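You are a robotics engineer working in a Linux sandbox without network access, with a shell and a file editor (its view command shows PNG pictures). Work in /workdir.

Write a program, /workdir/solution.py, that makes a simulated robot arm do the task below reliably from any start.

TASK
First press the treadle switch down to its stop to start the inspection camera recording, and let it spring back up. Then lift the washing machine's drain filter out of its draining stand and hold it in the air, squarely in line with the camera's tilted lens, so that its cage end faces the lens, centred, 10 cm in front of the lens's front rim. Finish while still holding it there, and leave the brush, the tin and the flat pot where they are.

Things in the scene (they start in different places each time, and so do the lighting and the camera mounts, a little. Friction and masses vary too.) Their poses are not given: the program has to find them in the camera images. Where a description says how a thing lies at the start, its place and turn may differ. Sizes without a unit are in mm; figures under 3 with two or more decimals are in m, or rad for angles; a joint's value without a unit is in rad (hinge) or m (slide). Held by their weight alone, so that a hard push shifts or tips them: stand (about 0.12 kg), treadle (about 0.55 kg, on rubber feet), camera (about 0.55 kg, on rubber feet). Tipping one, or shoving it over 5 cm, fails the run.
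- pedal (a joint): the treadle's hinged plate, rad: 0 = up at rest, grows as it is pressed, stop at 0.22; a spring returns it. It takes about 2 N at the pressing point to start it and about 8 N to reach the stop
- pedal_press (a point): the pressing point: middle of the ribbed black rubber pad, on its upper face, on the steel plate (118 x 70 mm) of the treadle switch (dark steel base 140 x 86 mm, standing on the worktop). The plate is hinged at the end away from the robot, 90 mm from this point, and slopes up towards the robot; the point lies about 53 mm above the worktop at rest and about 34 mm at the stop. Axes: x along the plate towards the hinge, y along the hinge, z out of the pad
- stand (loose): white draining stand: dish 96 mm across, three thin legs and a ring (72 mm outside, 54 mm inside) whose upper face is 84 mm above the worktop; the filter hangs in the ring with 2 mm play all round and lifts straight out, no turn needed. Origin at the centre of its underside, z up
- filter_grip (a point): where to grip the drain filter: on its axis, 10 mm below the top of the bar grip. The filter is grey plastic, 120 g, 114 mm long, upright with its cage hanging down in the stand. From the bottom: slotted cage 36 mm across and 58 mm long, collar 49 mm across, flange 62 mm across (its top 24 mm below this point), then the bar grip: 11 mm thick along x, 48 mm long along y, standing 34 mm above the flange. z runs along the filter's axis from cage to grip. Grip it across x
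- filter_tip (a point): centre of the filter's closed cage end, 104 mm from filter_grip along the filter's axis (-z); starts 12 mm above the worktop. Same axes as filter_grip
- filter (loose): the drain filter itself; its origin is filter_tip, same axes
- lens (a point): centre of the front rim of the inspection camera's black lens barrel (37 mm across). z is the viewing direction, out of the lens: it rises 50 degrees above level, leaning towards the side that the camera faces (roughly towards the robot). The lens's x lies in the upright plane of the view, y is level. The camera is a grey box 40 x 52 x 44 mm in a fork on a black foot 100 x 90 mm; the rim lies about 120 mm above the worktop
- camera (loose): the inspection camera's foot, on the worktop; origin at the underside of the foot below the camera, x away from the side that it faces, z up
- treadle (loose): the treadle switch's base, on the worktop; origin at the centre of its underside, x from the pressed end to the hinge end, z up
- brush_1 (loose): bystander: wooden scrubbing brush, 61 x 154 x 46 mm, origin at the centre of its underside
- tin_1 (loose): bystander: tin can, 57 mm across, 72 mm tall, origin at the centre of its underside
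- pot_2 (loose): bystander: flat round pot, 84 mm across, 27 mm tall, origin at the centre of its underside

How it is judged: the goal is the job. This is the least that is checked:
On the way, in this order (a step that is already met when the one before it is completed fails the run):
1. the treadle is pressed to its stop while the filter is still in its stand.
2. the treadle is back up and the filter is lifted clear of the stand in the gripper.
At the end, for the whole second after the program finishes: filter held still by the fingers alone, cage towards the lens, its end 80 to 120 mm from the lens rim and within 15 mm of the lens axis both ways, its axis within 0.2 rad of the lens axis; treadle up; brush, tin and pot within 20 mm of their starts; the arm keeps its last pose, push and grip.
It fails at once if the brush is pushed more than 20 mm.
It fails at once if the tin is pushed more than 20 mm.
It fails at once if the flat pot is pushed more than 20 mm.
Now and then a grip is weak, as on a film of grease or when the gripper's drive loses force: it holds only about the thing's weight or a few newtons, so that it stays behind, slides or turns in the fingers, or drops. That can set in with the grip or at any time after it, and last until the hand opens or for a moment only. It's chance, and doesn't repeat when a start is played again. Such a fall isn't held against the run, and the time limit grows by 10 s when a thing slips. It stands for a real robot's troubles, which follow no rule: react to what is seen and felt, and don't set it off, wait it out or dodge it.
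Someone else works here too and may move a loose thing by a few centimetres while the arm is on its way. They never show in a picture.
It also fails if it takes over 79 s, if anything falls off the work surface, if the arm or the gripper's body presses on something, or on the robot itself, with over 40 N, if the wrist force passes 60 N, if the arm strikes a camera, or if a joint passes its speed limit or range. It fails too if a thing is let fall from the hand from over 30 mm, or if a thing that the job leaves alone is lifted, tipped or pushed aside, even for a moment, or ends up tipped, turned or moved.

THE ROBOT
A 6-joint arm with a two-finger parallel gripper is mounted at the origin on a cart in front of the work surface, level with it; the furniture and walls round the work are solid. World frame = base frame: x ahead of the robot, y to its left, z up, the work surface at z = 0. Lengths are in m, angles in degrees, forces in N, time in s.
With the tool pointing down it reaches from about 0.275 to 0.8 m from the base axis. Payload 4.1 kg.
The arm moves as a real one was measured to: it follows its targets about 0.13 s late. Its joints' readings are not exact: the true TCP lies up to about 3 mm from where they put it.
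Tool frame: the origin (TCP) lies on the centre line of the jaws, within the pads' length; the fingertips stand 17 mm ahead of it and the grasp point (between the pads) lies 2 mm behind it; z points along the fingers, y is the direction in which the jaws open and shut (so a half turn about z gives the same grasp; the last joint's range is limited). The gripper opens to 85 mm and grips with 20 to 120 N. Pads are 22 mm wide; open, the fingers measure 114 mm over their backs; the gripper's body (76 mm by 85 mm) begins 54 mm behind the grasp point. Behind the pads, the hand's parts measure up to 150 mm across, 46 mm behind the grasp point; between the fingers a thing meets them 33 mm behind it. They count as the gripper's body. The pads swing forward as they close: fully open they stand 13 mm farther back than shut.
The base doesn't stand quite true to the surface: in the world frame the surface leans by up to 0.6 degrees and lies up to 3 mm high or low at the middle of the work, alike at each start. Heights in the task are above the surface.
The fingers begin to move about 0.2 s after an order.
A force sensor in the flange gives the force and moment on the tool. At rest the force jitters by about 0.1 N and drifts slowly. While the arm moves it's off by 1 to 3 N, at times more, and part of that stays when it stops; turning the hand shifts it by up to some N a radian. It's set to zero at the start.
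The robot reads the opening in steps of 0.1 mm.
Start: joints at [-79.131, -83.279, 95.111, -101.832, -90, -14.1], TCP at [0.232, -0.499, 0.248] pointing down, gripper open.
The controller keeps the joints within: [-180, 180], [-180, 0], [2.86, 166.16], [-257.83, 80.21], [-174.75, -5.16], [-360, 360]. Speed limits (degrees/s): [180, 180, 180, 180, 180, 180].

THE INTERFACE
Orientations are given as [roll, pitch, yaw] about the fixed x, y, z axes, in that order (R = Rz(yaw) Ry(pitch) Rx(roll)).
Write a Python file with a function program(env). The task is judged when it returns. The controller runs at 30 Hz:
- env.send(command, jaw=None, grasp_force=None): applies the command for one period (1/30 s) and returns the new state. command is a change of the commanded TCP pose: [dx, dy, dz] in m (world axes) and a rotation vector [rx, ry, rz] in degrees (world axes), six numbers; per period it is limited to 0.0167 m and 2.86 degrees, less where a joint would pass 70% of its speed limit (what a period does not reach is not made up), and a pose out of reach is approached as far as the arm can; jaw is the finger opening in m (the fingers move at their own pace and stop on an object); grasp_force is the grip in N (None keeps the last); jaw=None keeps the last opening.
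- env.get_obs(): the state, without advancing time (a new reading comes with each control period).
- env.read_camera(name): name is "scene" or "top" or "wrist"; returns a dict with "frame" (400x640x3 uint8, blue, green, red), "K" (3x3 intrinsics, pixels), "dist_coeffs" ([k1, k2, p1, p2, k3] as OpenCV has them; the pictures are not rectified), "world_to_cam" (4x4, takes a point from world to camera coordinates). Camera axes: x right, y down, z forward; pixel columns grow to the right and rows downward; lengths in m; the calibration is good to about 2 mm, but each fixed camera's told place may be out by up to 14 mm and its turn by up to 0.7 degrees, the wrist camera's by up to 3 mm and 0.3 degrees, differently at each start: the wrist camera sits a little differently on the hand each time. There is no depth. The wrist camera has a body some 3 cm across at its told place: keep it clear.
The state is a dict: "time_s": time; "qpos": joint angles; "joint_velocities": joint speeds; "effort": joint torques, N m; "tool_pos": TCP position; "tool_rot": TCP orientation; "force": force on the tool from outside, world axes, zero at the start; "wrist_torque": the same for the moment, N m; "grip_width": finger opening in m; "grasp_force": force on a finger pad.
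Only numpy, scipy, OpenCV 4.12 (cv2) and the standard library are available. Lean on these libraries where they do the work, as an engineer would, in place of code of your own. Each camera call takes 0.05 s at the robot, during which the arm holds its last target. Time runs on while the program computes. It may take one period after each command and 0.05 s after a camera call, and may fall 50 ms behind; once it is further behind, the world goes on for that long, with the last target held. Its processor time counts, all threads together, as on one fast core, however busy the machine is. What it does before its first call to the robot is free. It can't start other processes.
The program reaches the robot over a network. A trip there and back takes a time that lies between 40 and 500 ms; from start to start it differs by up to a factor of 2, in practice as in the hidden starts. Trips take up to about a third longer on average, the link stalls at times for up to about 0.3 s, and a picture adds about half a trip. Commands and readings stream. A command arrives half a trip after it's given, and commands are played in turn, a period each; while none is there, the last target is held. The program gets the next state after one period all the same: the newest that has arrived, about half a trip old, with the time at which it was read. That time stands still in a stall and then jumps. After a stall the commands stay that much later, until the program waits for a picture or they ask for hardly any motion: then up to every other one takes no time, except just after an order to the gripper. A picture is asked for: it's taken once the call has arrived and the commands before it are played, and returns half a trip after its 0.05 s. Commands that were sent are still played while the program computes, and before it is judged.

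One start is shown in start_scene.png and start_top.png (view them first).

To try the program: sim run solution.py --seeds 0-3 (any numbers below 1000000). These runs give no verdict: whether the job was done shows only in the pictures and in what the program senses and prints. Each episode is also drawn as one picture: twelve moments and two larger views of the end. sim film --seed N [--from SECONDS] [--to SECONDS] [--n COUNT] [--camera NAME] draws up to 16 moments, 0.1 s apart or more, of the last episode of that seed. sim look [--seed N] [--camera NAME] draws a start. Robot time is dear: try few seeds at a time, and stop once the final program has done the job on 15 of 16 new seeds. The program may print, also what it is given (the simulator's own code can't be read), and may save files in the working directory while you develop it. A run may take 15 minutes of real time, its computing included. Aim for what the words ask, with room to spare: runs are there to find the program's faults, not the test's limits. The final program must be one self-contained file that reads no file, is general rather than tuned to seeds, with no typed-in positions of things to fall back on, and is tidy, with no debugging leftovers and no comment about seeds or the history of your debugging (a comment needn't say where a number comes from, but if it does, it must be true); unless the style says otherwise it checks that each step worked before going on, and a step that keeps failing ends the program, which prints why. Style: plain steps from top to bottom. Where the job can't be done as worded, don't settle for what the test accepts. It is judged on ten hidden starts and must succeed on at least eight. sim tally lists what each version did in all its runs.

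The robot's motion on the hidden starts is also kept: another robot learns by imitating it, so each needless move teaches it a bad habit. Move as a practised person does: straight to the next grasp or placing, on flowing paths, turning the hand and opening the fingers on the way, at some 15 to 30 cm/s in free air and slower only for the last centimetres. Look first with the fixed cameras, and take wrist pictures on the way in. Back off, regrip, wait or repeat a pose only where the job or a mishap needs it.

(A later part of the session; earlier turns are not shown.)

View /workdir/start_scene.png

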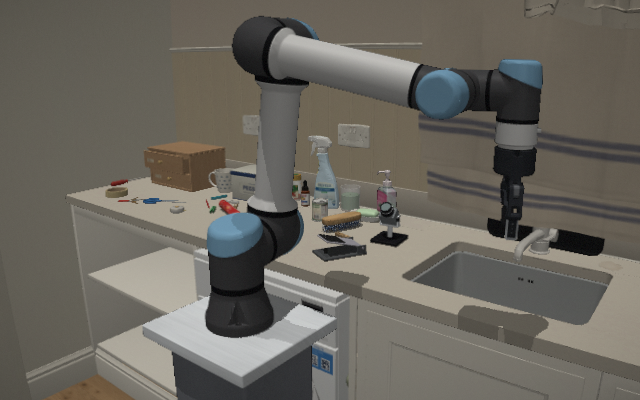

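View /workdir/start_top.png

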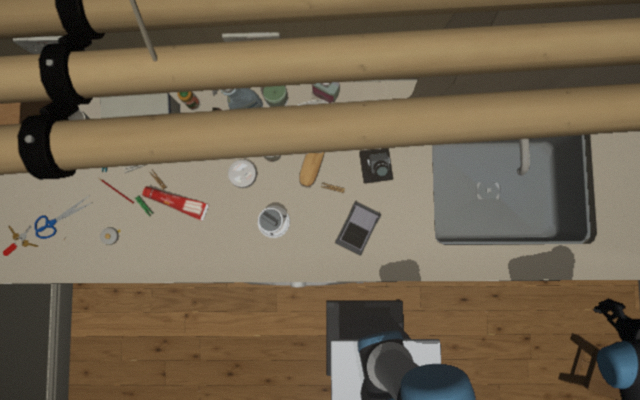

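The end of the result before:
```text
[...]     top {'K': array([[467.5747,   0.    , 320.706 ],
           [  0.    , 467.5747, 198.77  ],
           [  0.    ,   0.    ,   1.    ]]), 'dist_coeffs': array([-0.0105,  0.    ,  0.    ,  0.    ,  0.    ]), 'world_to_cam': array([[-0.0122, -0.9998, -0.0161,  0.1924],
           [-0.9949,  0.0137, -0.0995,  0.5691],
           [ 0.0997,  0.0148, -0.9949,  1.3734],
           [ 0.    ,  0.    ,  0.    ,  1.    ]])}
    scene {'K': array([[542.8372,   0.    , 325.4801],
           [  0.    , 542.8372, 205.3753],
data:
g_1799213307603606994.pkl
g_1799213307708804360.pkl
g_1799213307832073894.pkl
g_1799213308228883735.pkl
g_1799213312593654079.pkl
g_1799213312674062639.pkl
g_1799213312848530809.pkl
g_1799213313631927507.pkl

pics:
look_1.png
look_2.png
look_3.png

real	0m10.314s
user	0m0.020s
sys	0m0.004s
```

```bash
cd /workdir; cat > dev/m.py <<'E'
import pickle,glob,cv2,numpy as np
T=[];S=[]
for f in sorted(glob.glob('data/g_*.pkl')):
    d=pickle.load(open(f,'rb'))
    T.append(cv2.resize(d['top']['frame'][110:290,200:460],None,fx=3,fy=3,interpolation=cv2.INTER_CUBIC))
    S.append(cv2.resize(d['scene']['frame'][150:290,230:490],None,fx=3,fy=3,interpolation=cv2.INTER_CUBIC))
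    for n in('top','scene'):
        print(n,np.linalg.inv(d[n]['world_to_cam'])[:3,3].round(3),end=' ')
    print()
cv2.imwrite('pics/T.png',np.vstack([np.hstack(T[i:i+2]) for i in range(0,8,2)]))
cv2.imwrite('pics/S.png',np.vstack([np.hstack(S[i:i+2]) for i in range(0,8,2)]))
E
python3 dev/m.py
```

View /workdir/pics/T.png

View /workdir/pics/S.png

```text
top [0.424 0.175 1.395] scene [-0.702 -0.799  0.555] 
top [0.417 0.164 1.433] scene [-0.728 -0.813  0.56 ] 
top [0.432 0.164 1.426] scene [-0.716 -0.8    0.565] 
top [0.434 0.183 1.406] scene [-0.721 -0.82   0.56 ] 
top [0.428 0.172 1.388] scene [-0.711 -0.791  0.583] 
top [0.409 0.155 1.427] scene [-0.702 -0.785  0.584] 
top [0.405 0.171 1.42 ] scene [-0.71  -0.787  0.557] 
top [0.423 0.18  1.394] scene [-0.737 -0.806  0.551]
```

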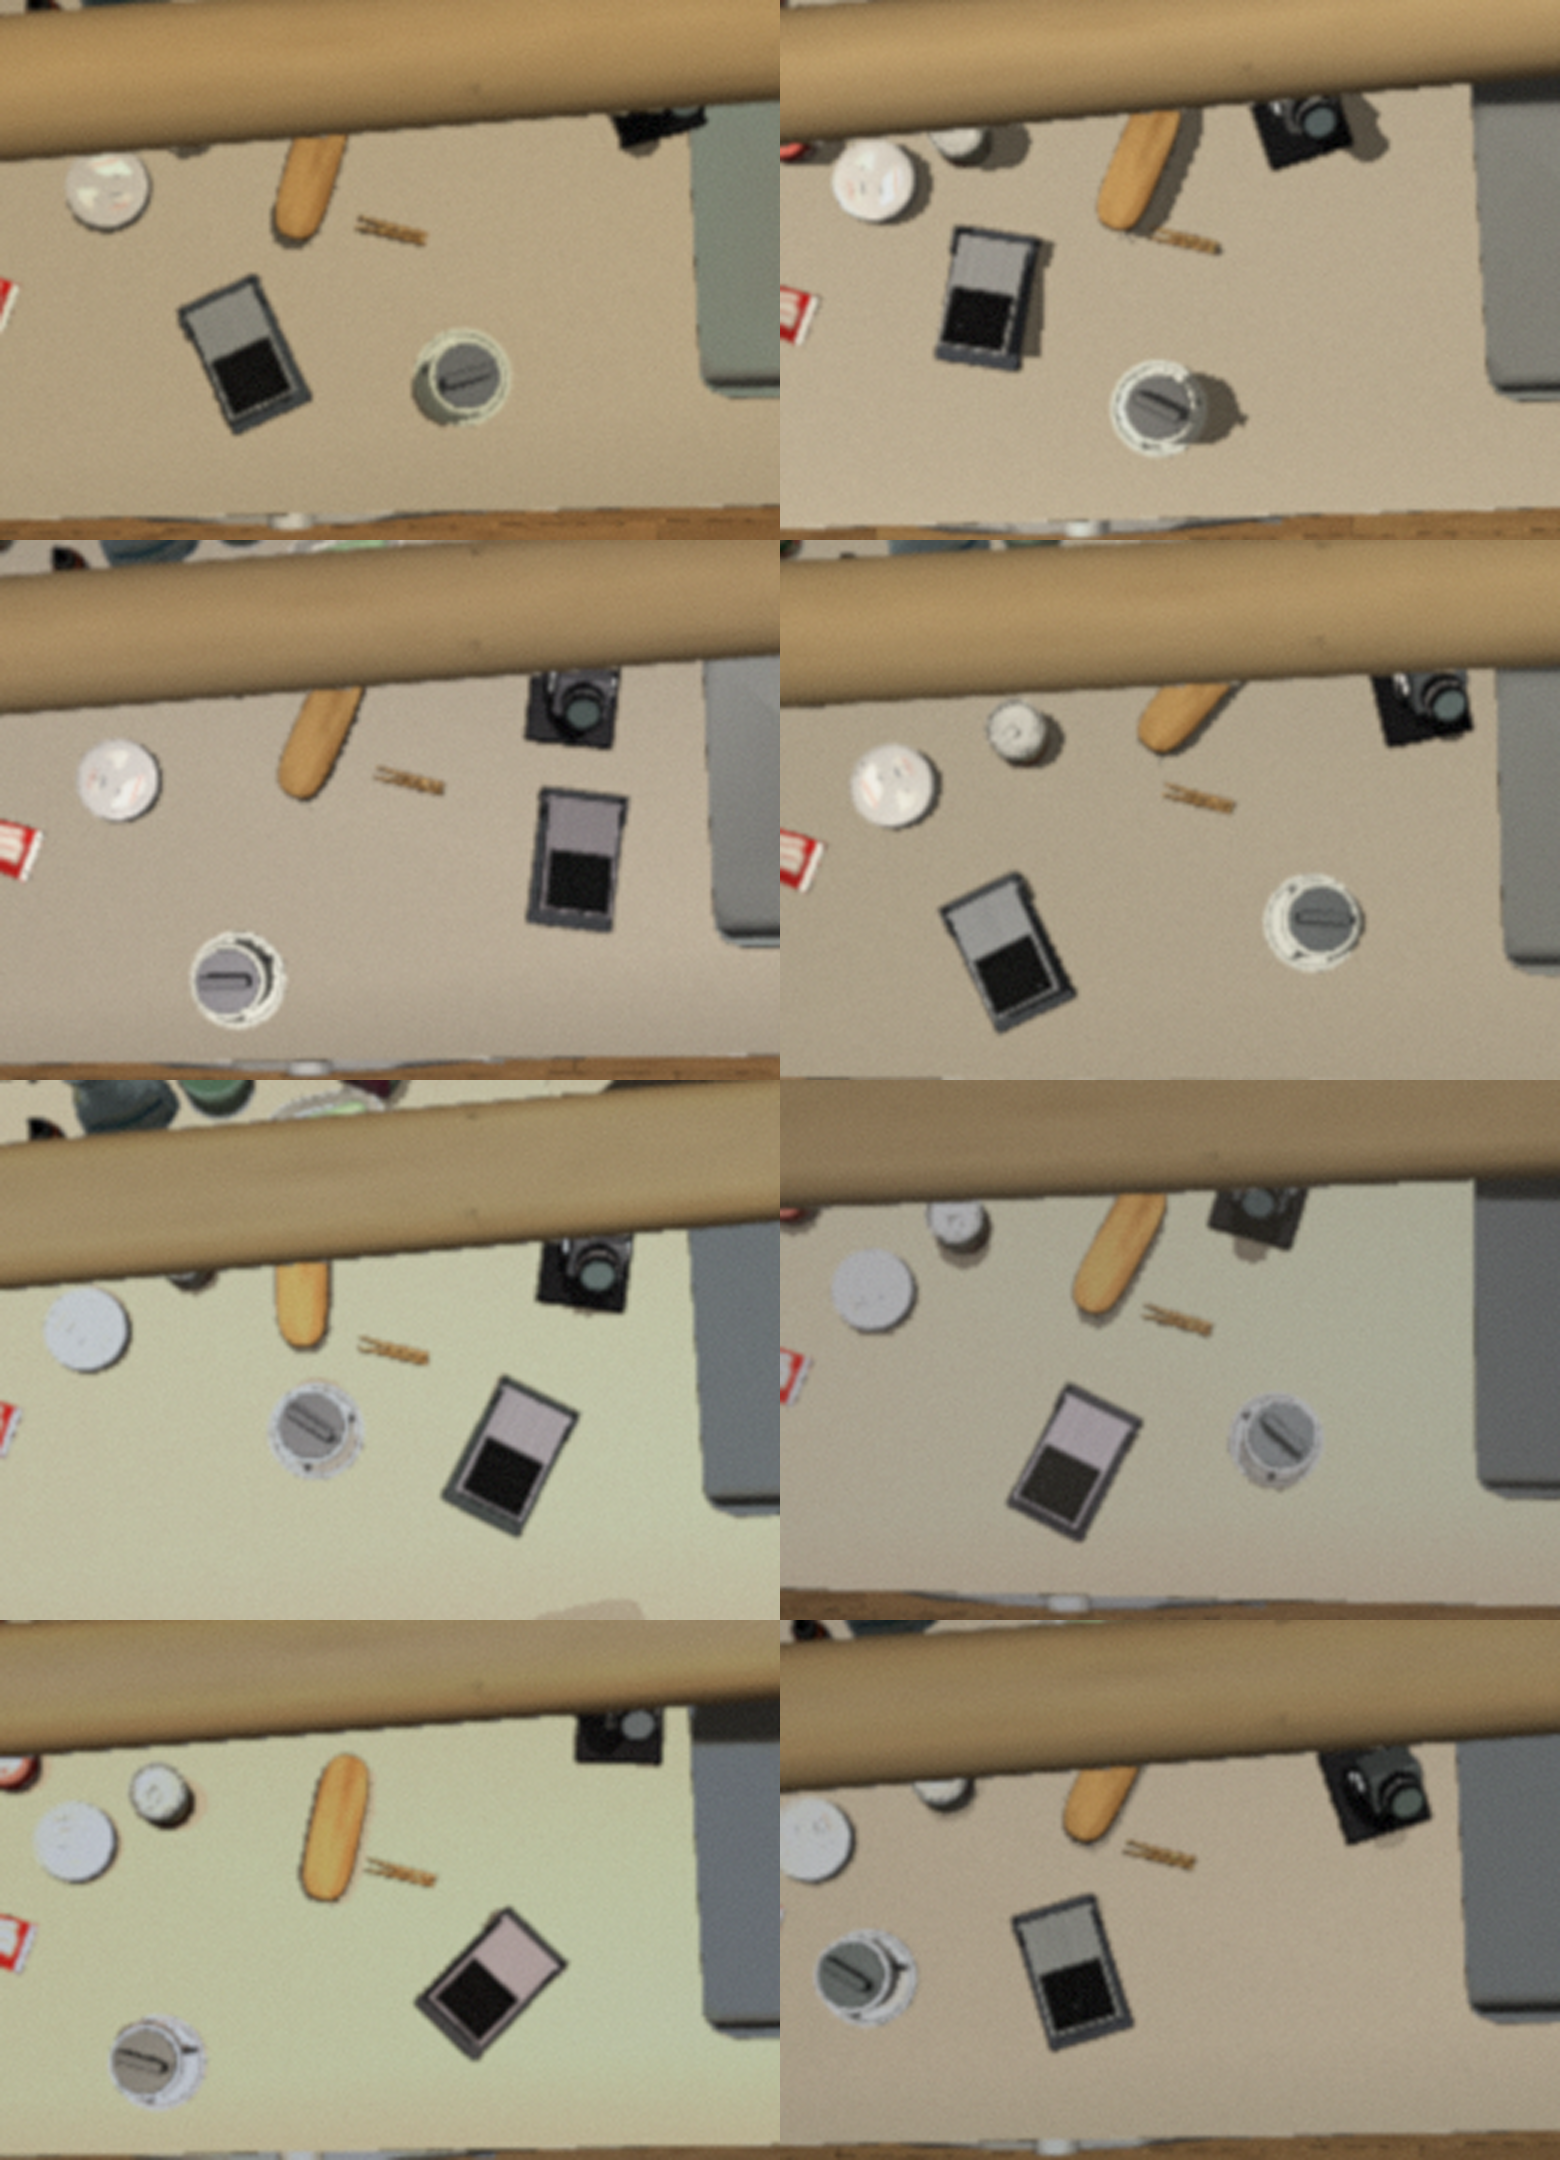

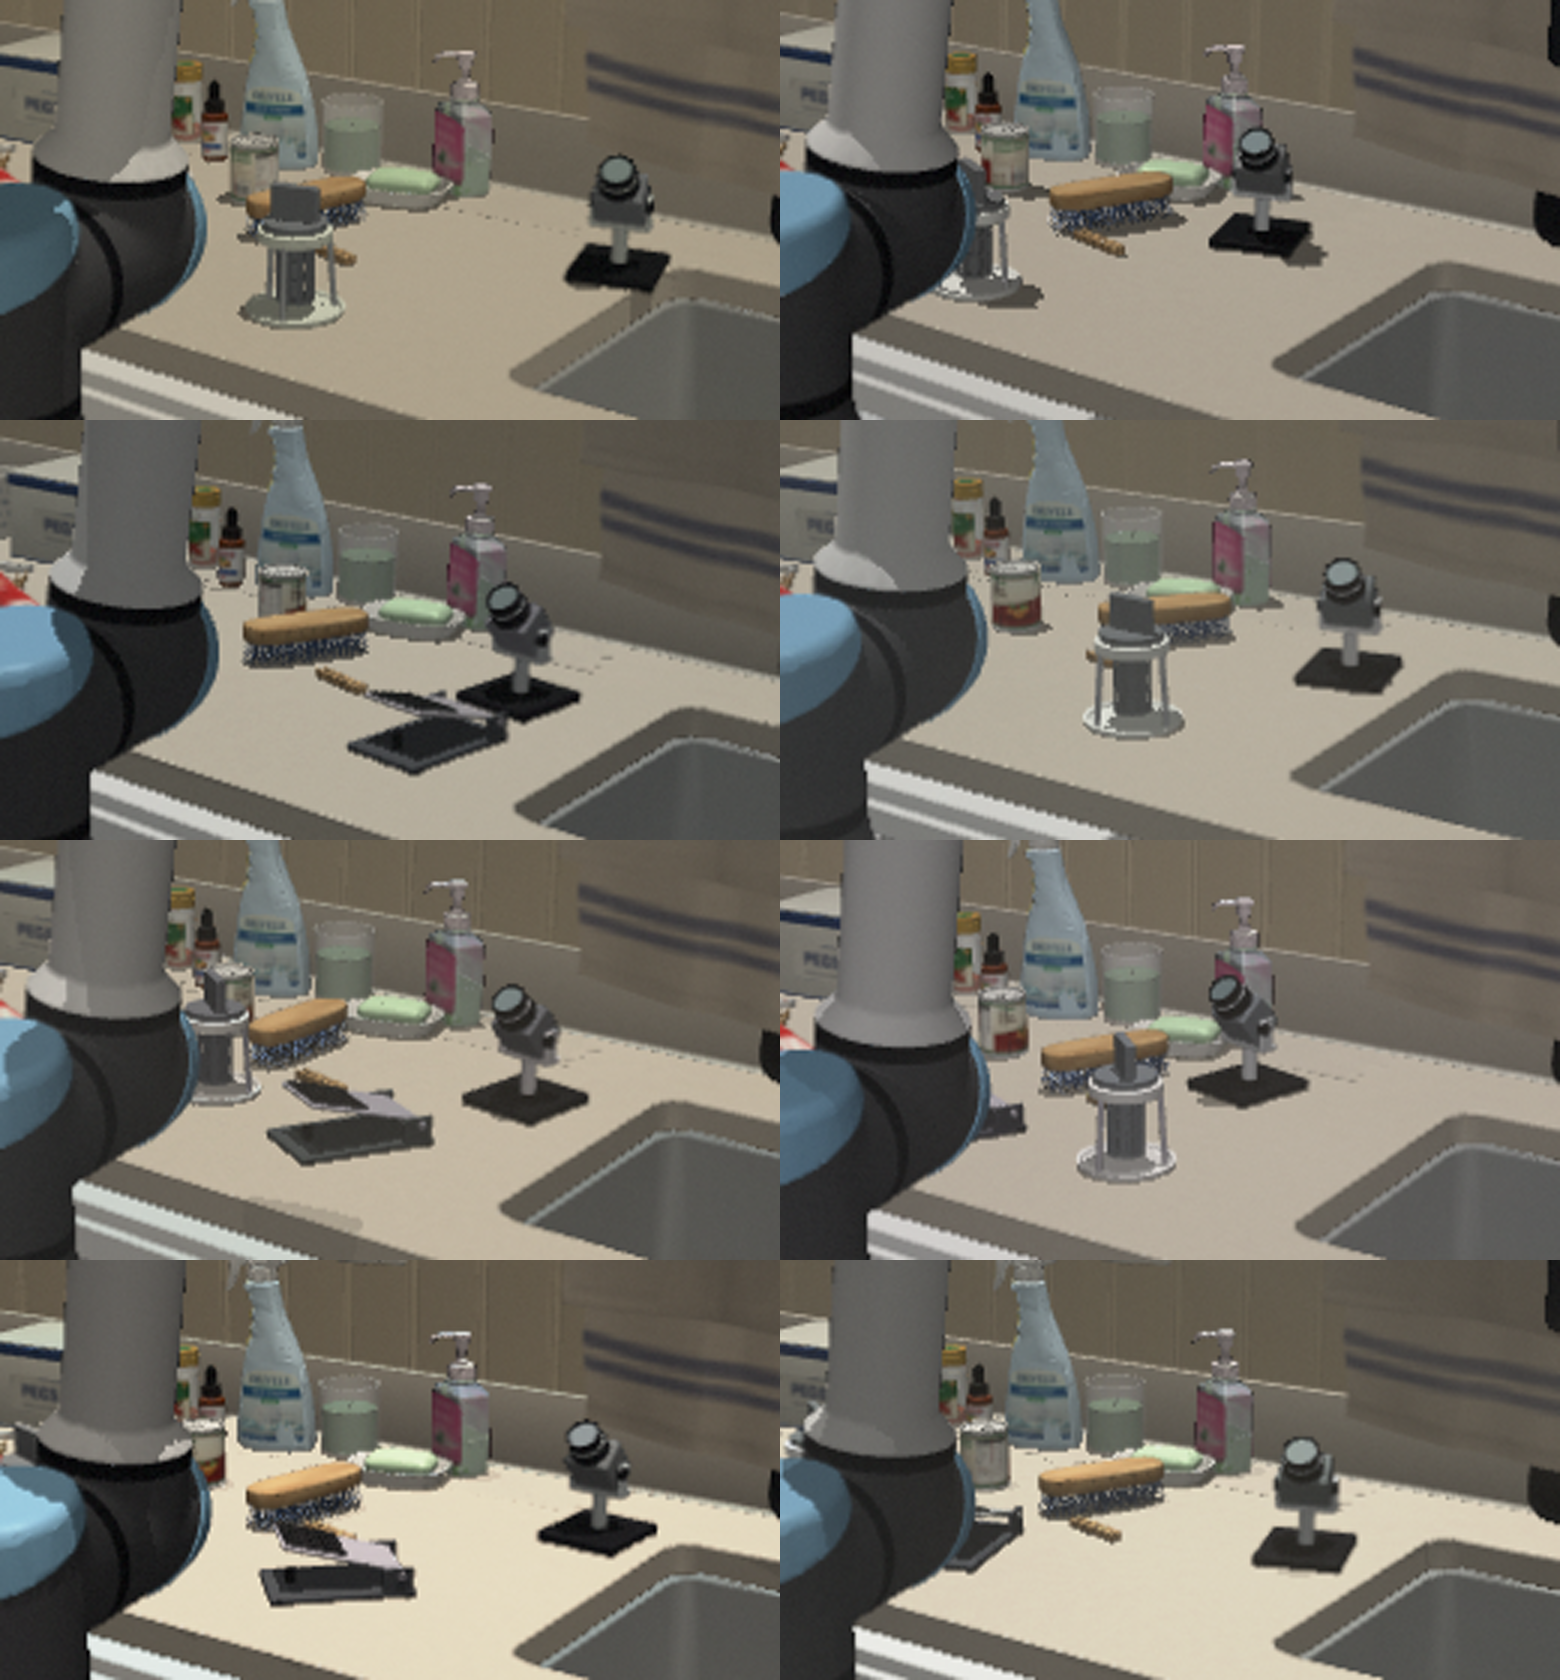

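```bash
cd /workdir; grep -A3 "top {'K'" /tmp/o.txt | grep world_to_cam | sed 's/.*world_to_cam//' ; cat > dev/m2.py <<'E'
import pickle,glob,cv2,numpy as np
fs=sorted(glob.glob('data/g_*.pkl'))
def bp(c,uv,z):
    n=cv2.undistortPoints(np.float64([[uv]]),c['K'],c['dist_coeffs'])[0,0]
    T=np.linalg.inv(c['world_to_cam']); d=T[:3,:3]@[*n,1]
    return (T[:3,3]+d*(z-T[2,3])/d[2]).round(3)
pts=[((250,375),(467,375),(685,105)),((977,318),(1162,407),(1318,122)),((580,880),(227,981),(584,712)),((1015,975),(1323,918),(1449,703)),((503,1477),(311,1424),(598,1275)),((1058,1480),(1281,1440),(1259,1202)),((476,1995),(146,2061),(637,1724)),((1079,1995),(850,1973),(1409,1802))]
for i,f in enumerate(fs):
    d=pickle.load(open(f,'rb')); c=d['top']
    print(i,c['world_to_cam'][0].round(4),[bp(c,(200+(p[0]%780-1)/3,110+(p[1]%540-1)/3),z) for p,z in zip(pts[i],(.053,.1,.12))])
o=d['obs']
from scipy.spatial.transform import Rotation as R
T=np.eye(4);T[:3,:3]=R.from_euler('xyz',o['tool_rot'],degrees=True).as_matrix();T[:3,3]=o['tool_pos']
print((np.linalg.inv(T)@np.linalg.inv(d['wrist']['world_to_cam'])).round(4))
E
python3 dev/m2.py
```

```text
': array([[-0.0031, -0.9999, -0.0156,  0.2064],
': array([[-0.019 , -0.9997, -0.0172,  0.2074],
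': array([[-0.0304, -0.9992, -0.0248,  0.2123],
': array([[-0.0122, -0.9998, -0.0161,  0.1924],
': array([[-0.0381, -0.9992, -0.013 ,  0.2067],
': array([[-0.0252, -0.9996, -0.0151,  0.2029],
': array([[ 0.027 , -0.9995, -0.014 ,  0.1635],
': array([[-0.012 , -0.9999,  0.0087,  0.1731],
0 [-0.019  -0.9997 -0.0172  0.2074] [array([0.448, 0.306, 0.053]), array([0.443, 0.102, 0.1  ]), array([ 0.686, -0.104,  0.12 ])]
1 [-0.0304 -0.9992 -0.0248  0.2123] [array([0.535, 0.359, 0.053]), array([0.441, 0.179, 0.1  ]), array([0.705, 0.022, 0.12 ])]
2 [-0.0122 -0.9998 -0.0161  0.1924] [array([ 0.495, -0.026,  0.053]), array([0.402, 0.314, 0.1  ]), array([ 0.65 , -0.025,  0.12 ])]
3 [-0.0031 -0.9999 -0.0156  0.2064] [array([0.431, 0.327, 0.053]), array([0.483, 0.037, 0.1  ]), array([ 0.681, -0.082,  0.12 ])]
4 [-0.0381 -0.9992 -0.013   0.2067] [array([0.458, 0.056, 0.053]), array([0.513, 0.234, 0.1  ]), array([ 0.637, -0.034,  0.12 ])]
5 [ 0.027  -0.9995 -0.014   0.1635] [array([0.433, 0.258, 0.053]), array([0.475, 0.045, 0.1  ]), array([0.699, 0.071, 0.12 ])]
6 [-0.0252 -0.9996 -0.0151  0.2029] [array([0.47 , 0.081, 0.053]), array([0.414, 0.395, 0.1  ]), array([ 0.719, -0.076,  0.12 ])]
7 [-0.012  -0.9999  0.0087  0.1731] [array([0.464, 0.229, 0.053]), array([0.485, 0.438, 0.1  ]), array([ 0.636, -0.078,  0.12 ])]
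[[ 8.000e-04 -9.604e-01 -2.785e-01  7.160e-02]
 [ 1.000e+00  5.000e-04  9.000e-04 -1.120e-02]
 [-7.000e-04 -2.785e-01  9.604e-01 -1.255e-01]
 [ 0.000e+00  0.000e+00  0.000e+00  1.000e+00]]
```

```bash
cd /workdir; i=0; for s in 1 2 3 0 4 6 5 7; do i=$((i+1)); f=$(ls data/g_* | head -1); mv $f data/start_$s.pkl; done
cat > dev/explore.py <<'E'
import pickle, time, numpy as np
from scipy.spatial.transform import Rotation as R
def program(env):
    o=env.get_obs()
    P=[np.array(o['tool_pos']),R.from_euler('xyz',o['tool_rot'],degrees=True)]
    log=[];pics=[]
    def step(p,r,jaw=None,f=None):
        s=env.send(np.r_[p-P[0],(r*P[1].inv()).as_rotvec(degrees=True)],jaw,f)
        P[0]=p;P[1]=r; log.append((p.copy(),s)); return s
    def go(p,yaw,tilt=0,v=0.25,jaw=None):
        r=R.from_euler('y',-tilt,degrees=True)*R.from_euler('xyz',[180,0,yaw],degrees=True)
        p=np.array(p);p0,r0=P
        rv=(r*r0.inv()).as_rotvec()
        n=int(30*max(1.5*np.linalg.norm(p-p0)/v,1.5*np.linalg.norm(rv)/1.2,.3))+1
        for i in range(1,n+1):
            u=i/n;u=u*u*(3-2*u)
            step(p0+(p-p0)*u,R.from_rotvec(rv*u)*r0,jaw)
    def wait(t):
        for i in range(int(t*30)): s=step(P[0],P[1])
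        return s
    def pic(tag,w=0.3):
        if w: wait(w)
        a=env.get_obs(); c=env.read_camera('wrist'); pics.append((tag,c,a,env.get_obs(),P[0].copy(),P[1].as_matrix()))
    T=np.array([.431,.327,0]);F=np.array([.483,.037,0]);L=np.array([.681,-.082,0]);Z=np.array([0,0,1.])
    pics.append(('top',env.read_camera('top')));pics.append(('scene',env.read_camera('scene')))
    go([.42,-.1,.27],-90,20);pic('L',0);pic('L')
    go(L+[-.13,0,.27],-90,40);pic('L')
    go(L+[-.09,-.08,.2],-90,30);pic('L')
    go(L+[-.06,0.1,.22],-90,10);pic('L')
    go(L+[-.02,0.0,.2],-140,0);pic('L')
    go(L+[-.14,0.0,.16],-150,45);pic('L')
    go(F+[0,-.05,.2],-90);pic('F')
    go(F+[0,0,.16],-90);pic('F')
    go(F+[-.08,0.03,.16],-90,25);pic('F')
    go(F+[0.03,0.12,.16],-90);pic('F')
    go(T+[0,-.08,.2],-90,jaw=0);pic('T')
    go(T+[-.05,0,.12],-90,25);pic('T')
    go(T+[.08,0,.15],-70);pic('T')
    go(T+[0,0,.11],-70);pic('T')
    go(T+[0,0,.085],-70,v=.1);s=wait(.5);f0=s['force']
    n0=len(log)
    while P[0][2]>0.04:
        s=step(P[0]-Z*(0.0004 if P[0][2]>.06 else .00015),P[1])
        if s['force'][2]-f0[2]>16:break
    pic('Tdown',.6)
    go(T+[0,0,.11],-70,v=.1);pic('T')
    for p,s in log[n0::3]: print('%.2f %.4f %.4f'%(s['time_s'],p[2],s['tool_pos'][2]),(s['force']-f0).round(1),s['grip_width'])
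    pickle.dump((pics,log),open('/workdir/data/explore.pkl','wb'))
E
time sim run dev/explore.py --seeds 0
```

```text
seed 0: ran (35.47 s)
  peaks (forces smoothed over 0.04 s; joint_speed as a share of its limit): {'wrist_N': 56.79, 'joint_speed': 0.6}
  printed:
    26.08 0.0846 0.0850 [-0.2  0.1 -0.1] 0.0
    26.18 0.0834 0.0850 [ 0.1  0.  -0.2] 0.0
    26.28 0.0822 0.0850 [-0.1 -0.  -0.3] 0.0
    26.38 0.0810 0.0849 [ 0.3 -0.4  0. ] 0.0
    26.48 0.0798 0.0840 [-0.3 -0.4 -0.3] 0.0
    26.56 0.0786 0.0832 [-0.2  0.5 -1. ] 0.0
    26.68 0.0774 0.0818 [-0.6  0.1 -1.3] 0.0
    26.78 0.0762 0.0805 [-0.  -1.1 -1. ] 0.0
    26.88 0.0750 0.0793 [-1.  -0.5 -1.1] 0.0
    26.92 0.0738 0.0789 [-0.4 -0.2 -1.4] 0.0
    26.92 0.0726 0.0789 [-0.4 -0.2 -1.4] 0.0
    27.18 0.0714 0.0762 [ 0.1  0.1 -1. ] 0.0
    27.28 0.0702 0.0759 [ 0.2  0.4 -1.3] 0.0
    27.38 0.0690 0.0753 [ 0.1  0.2 -1.3] 0.0
    27.44 0.0678 0.0747 [-0.1  0.3 -0.6] 0.0
    27.57 0.0666 0.0732 [-0.5  0.7 -0.5] 0.0
    27.65 0.0654 0.0723 [-0.6  0.1 -1.1] 0.0
    27.77 0.0642 0.0709 [-0.4  0.1 -0.9] 0.0
    27.87 0.0630 0.0697 [-0.8 -0.3 -0.9] 0.0
    27.98 0.0618 0.0683 [-1.1 -0.4 -1. ] 0.0
    28.07 0.0606 0.0673 [-2.2 -1.   3.3] 0.0
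    28.18 0.0597 0.0661 [-2.2 -0.9  2.3] 0.0
    28.27 0.0592 0.0651 [-3.  -0.8  2.6] 0.0
    28.38 0.0588 0.0638 [-2.  -1.3  4.3] 0.0
    28.42 0.0583 0.0633 [-1.1  0.1  4. ] 0.0
    28.42 0.0579 0.0633 [-1.1  0.1  4. ] 0.0
    28.68 0.0574 0.0603 [-2.8 -1.3  5.2] 0.0
    28.76 0.0570 0.0598 [-3.9 -1.3  5.8] 0.0
    28.88 0.0565 0.0593 [-0.3  0.6  4.3] -0.0
    28.98 0.0561 0.0591 [-1.9 -0.2  5. ] 0.0
    29.04 0.0556 0.0588 [-2.4 -0.9  5. ] 0.0
    29.14 0.0552 0.0583 [-2.6 -2.   5.7] 0.0
    29.26 0.0547 0.0577 [-4.  -1.8  5.6] 0.0
    29.38 0.0543 0.0571 [-4.5 -2.8  5.8] 0.0
    29.47 0.0538 0.0568 [-4.9 -2.5  6.5] 0.0
    29.58 0.0534 0.0562 [-6.5 -2.6  6.5] 0.0
    29.68 0.0529 0.0557 [-2.7 -1.   1.6] 0.0
    29.73 0.0525 0.0558 [-1.2 -0.2  5.7] 0.0
    29.84 0.0520 0.0553 [-1.9 -0.7  5.9] 0.0
    29.93 0.0516 0.0549 [-2.5 -0.4  5.9] 0.0
    30.07 0.0511 0.0542 [-3.  -1.8  6.7] 0.0
    30.15 0.0507 0.0538 [-3.9 -1.8  7.5] 0.0
    30.15 0.0502 0.0538 [-3.9 -1.8  7.5] 0.0
    30.38 0.0498 0.0527 [-4.4 -2.2  6.8] 0.0
    30.48 0.0493 0.0523 [-5.  -2.9  7.5] 0.0
    30.57 0.0489 0.0519 [-5.7 -3.6  8.2] 0.0
    30.68 0.0484 0.0513 [-6.3 -3.6  8.6] 0.0
    30.75 0.0480 0.0510 [-7.3 -3.2  9. ] 0.0
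    30.88 0.0475 0.0504 [-7.6 -4.3  9.7] 0.0
    30.98 0.0471 0.0499 [-7.  -4.2  9.4] 0.0
    31.04 0.0466 0.0497 [-6.9 -4.2  8.9] 0.0
    31.18 0.0462 0.0492 [-9.3 -4.9 15.3] 0.0
    31.24 0.0460 0.0491 [-10.8  -5.9  18.4] 0.0
    31.38 0.0460 0.0488 [-14.3  -8.1  25.6] 0.0
    31.46 0.0460 0.0486 [-16.8  -9.   30.6] 0.0
    31.54 0.0460 0.0484 [-18.8 -10.2  35.5] 0.0
    31.67 0.0460 0.0482 [-22.2 -12.2  42.1] 0.0
    31.75 0.0460 0.0480 [-24.3 -12.9  46.5] 0.0
    32.42 0.0469 0.0479 [-24.7 -13.8  48.5] 0.0
    32.51 0.0511 0.0479 [-25.  -13.7  48.4] 0.0
    32.58 0.0579 0.0479 [-24.8 -13.5  48.4] 0.0
    32.73 0.0666 0.0482 [-22.3 -12.2  42.7] 0.0
    32.83 0.0763 0.0496 [-6.2 -3.6  8.1] 0.0
    32.92 0.0862 0.0542 [-0.4  0.   4.2] 0.0
    32.97 0.0953 0.0571 [3.7 2.3 2.1] -0.0
    33.08 0.1029 0.0666 [2.3 1.6 0. ] -0.0
    33.21 0.1081 0.0781 [ 1.4  1.  -2.1] 0.0
    33.33 0.1100 0.0885 [ 1.1  0.1 -2. ] 0.0
    33.39 0.1100 0.0940 [-1.7  0.7 -0.7] 0.0
    33.48 0.1100 0.1009 [-0.3  1.5 -1.5] 0.0
    33.62 0.1100 0.1078 [ 0.5  0.6 -2. ] 0.0
seed 0 drawn, picture: /workdir/pics/film_9_0.png
1 run

real	0m30.999s
user	0m0.025s
sys	0m0.004s
```

```bash
cd /workdir; cat > dev/m3.py <<'E'
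import pickle,cv2,numpy as np
pics,log=pickle.load(open('data/explore.pkl','rb'))
W=[p for p in pics[2:]]
im=[p[1]['frame'] for p in W]
print(len(im))
from scipy.spatial.transform import Rotation as R
for p in W:
    T=np.eye(4);T[:3,:3]=p[5];T[:3,3]=p[4]
    X=np.linalg.inv(T)@np.linalg.inv(p[1]['world_to_cam'])
    print(p[0],p[2]['time_s'],p[3]['time_s'],X[:3,3].round(4),(p[3]['tool_pos']-p[4]).round(4))
im.append(im[0]*0)
cv2.imwrite('pics/A.png',np.vstack([np.hstack(im[i:i+2]) for i in range(0,8,2)]))
cv2.imwrite('pics/B.png',np.vstack([np.hstack(im[i:i+2]) for i in range(8,18,2)]))
E
python3 dev/m3.py
```

View /workdir/pics/A.png

View /workdir/pics/B.png

```text
17
L 3.3583 3.7917 [ 0.0745 -0.0104 -0.1257] [-0.0002 -0.0003 -0.    ]
L 4.0833 4.5583 [ 0.0716 -0.0112 -0.1255] [ 0. -0.  0.]
L 5.6167 6.05 [ 0.0716 -0.0111 -0.1255] [-0. -0. -0.]
L 7.0583 7.5 [ 0.0715 -0.0111 -0.1255] [ 0.  0. -0.]
L 8.8917 9.35 [ 0.0716 -0.0112 -0.1255] [ 0. -0. -0.]
L 10.7917 11.1583 [ 0.0716 -0.0112 -0.1255] [-0.  0. -0.]
L 12.525 12.9167 [ 0.0715 -0.0113 -0.1255] [ 0. -0. -0.]
F 14.875 15.3083 [ 0.0716 -0.0112 -0.1255] [ 0.  0. -0.]
F 16.0167 16.4 [ 0.0717 -0.0112 -0.1256] [ 0. -0.  0.]
F 17.2667 17.65 [ 0.0716 -0.0115 -0.1255] [ 0. -0.  0.]
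F 18.8167 19.2583 [ 0.0717 -0.011  -0.1254] [-0. -0. -0.]
T 20.325 20.7333 [ 0.0716 -0.0112 -0.1255] [ 0. -0.  0.]
T 21.8083 22.15 [ 0.0716 -0.0113 -0.1255] [-0. -0. -0.]
T 23.3417 23.7917 [ 0.0716 -0.0111 -0.1254] [-0. -0. -0.]
T 24.6583 25.1333 [ 0.0718 -0.012  -0.126 ] [0.0001 0.     0.0001]
Tdown 31.8167 32.3583 [ 0.0715 -0.0111 -0.1275] [0.0001 0.     0.0019]
T 33.6167 34.0583 [ 0.0716 -0.0112 -0.1255] [-0. -0.  0.]
```

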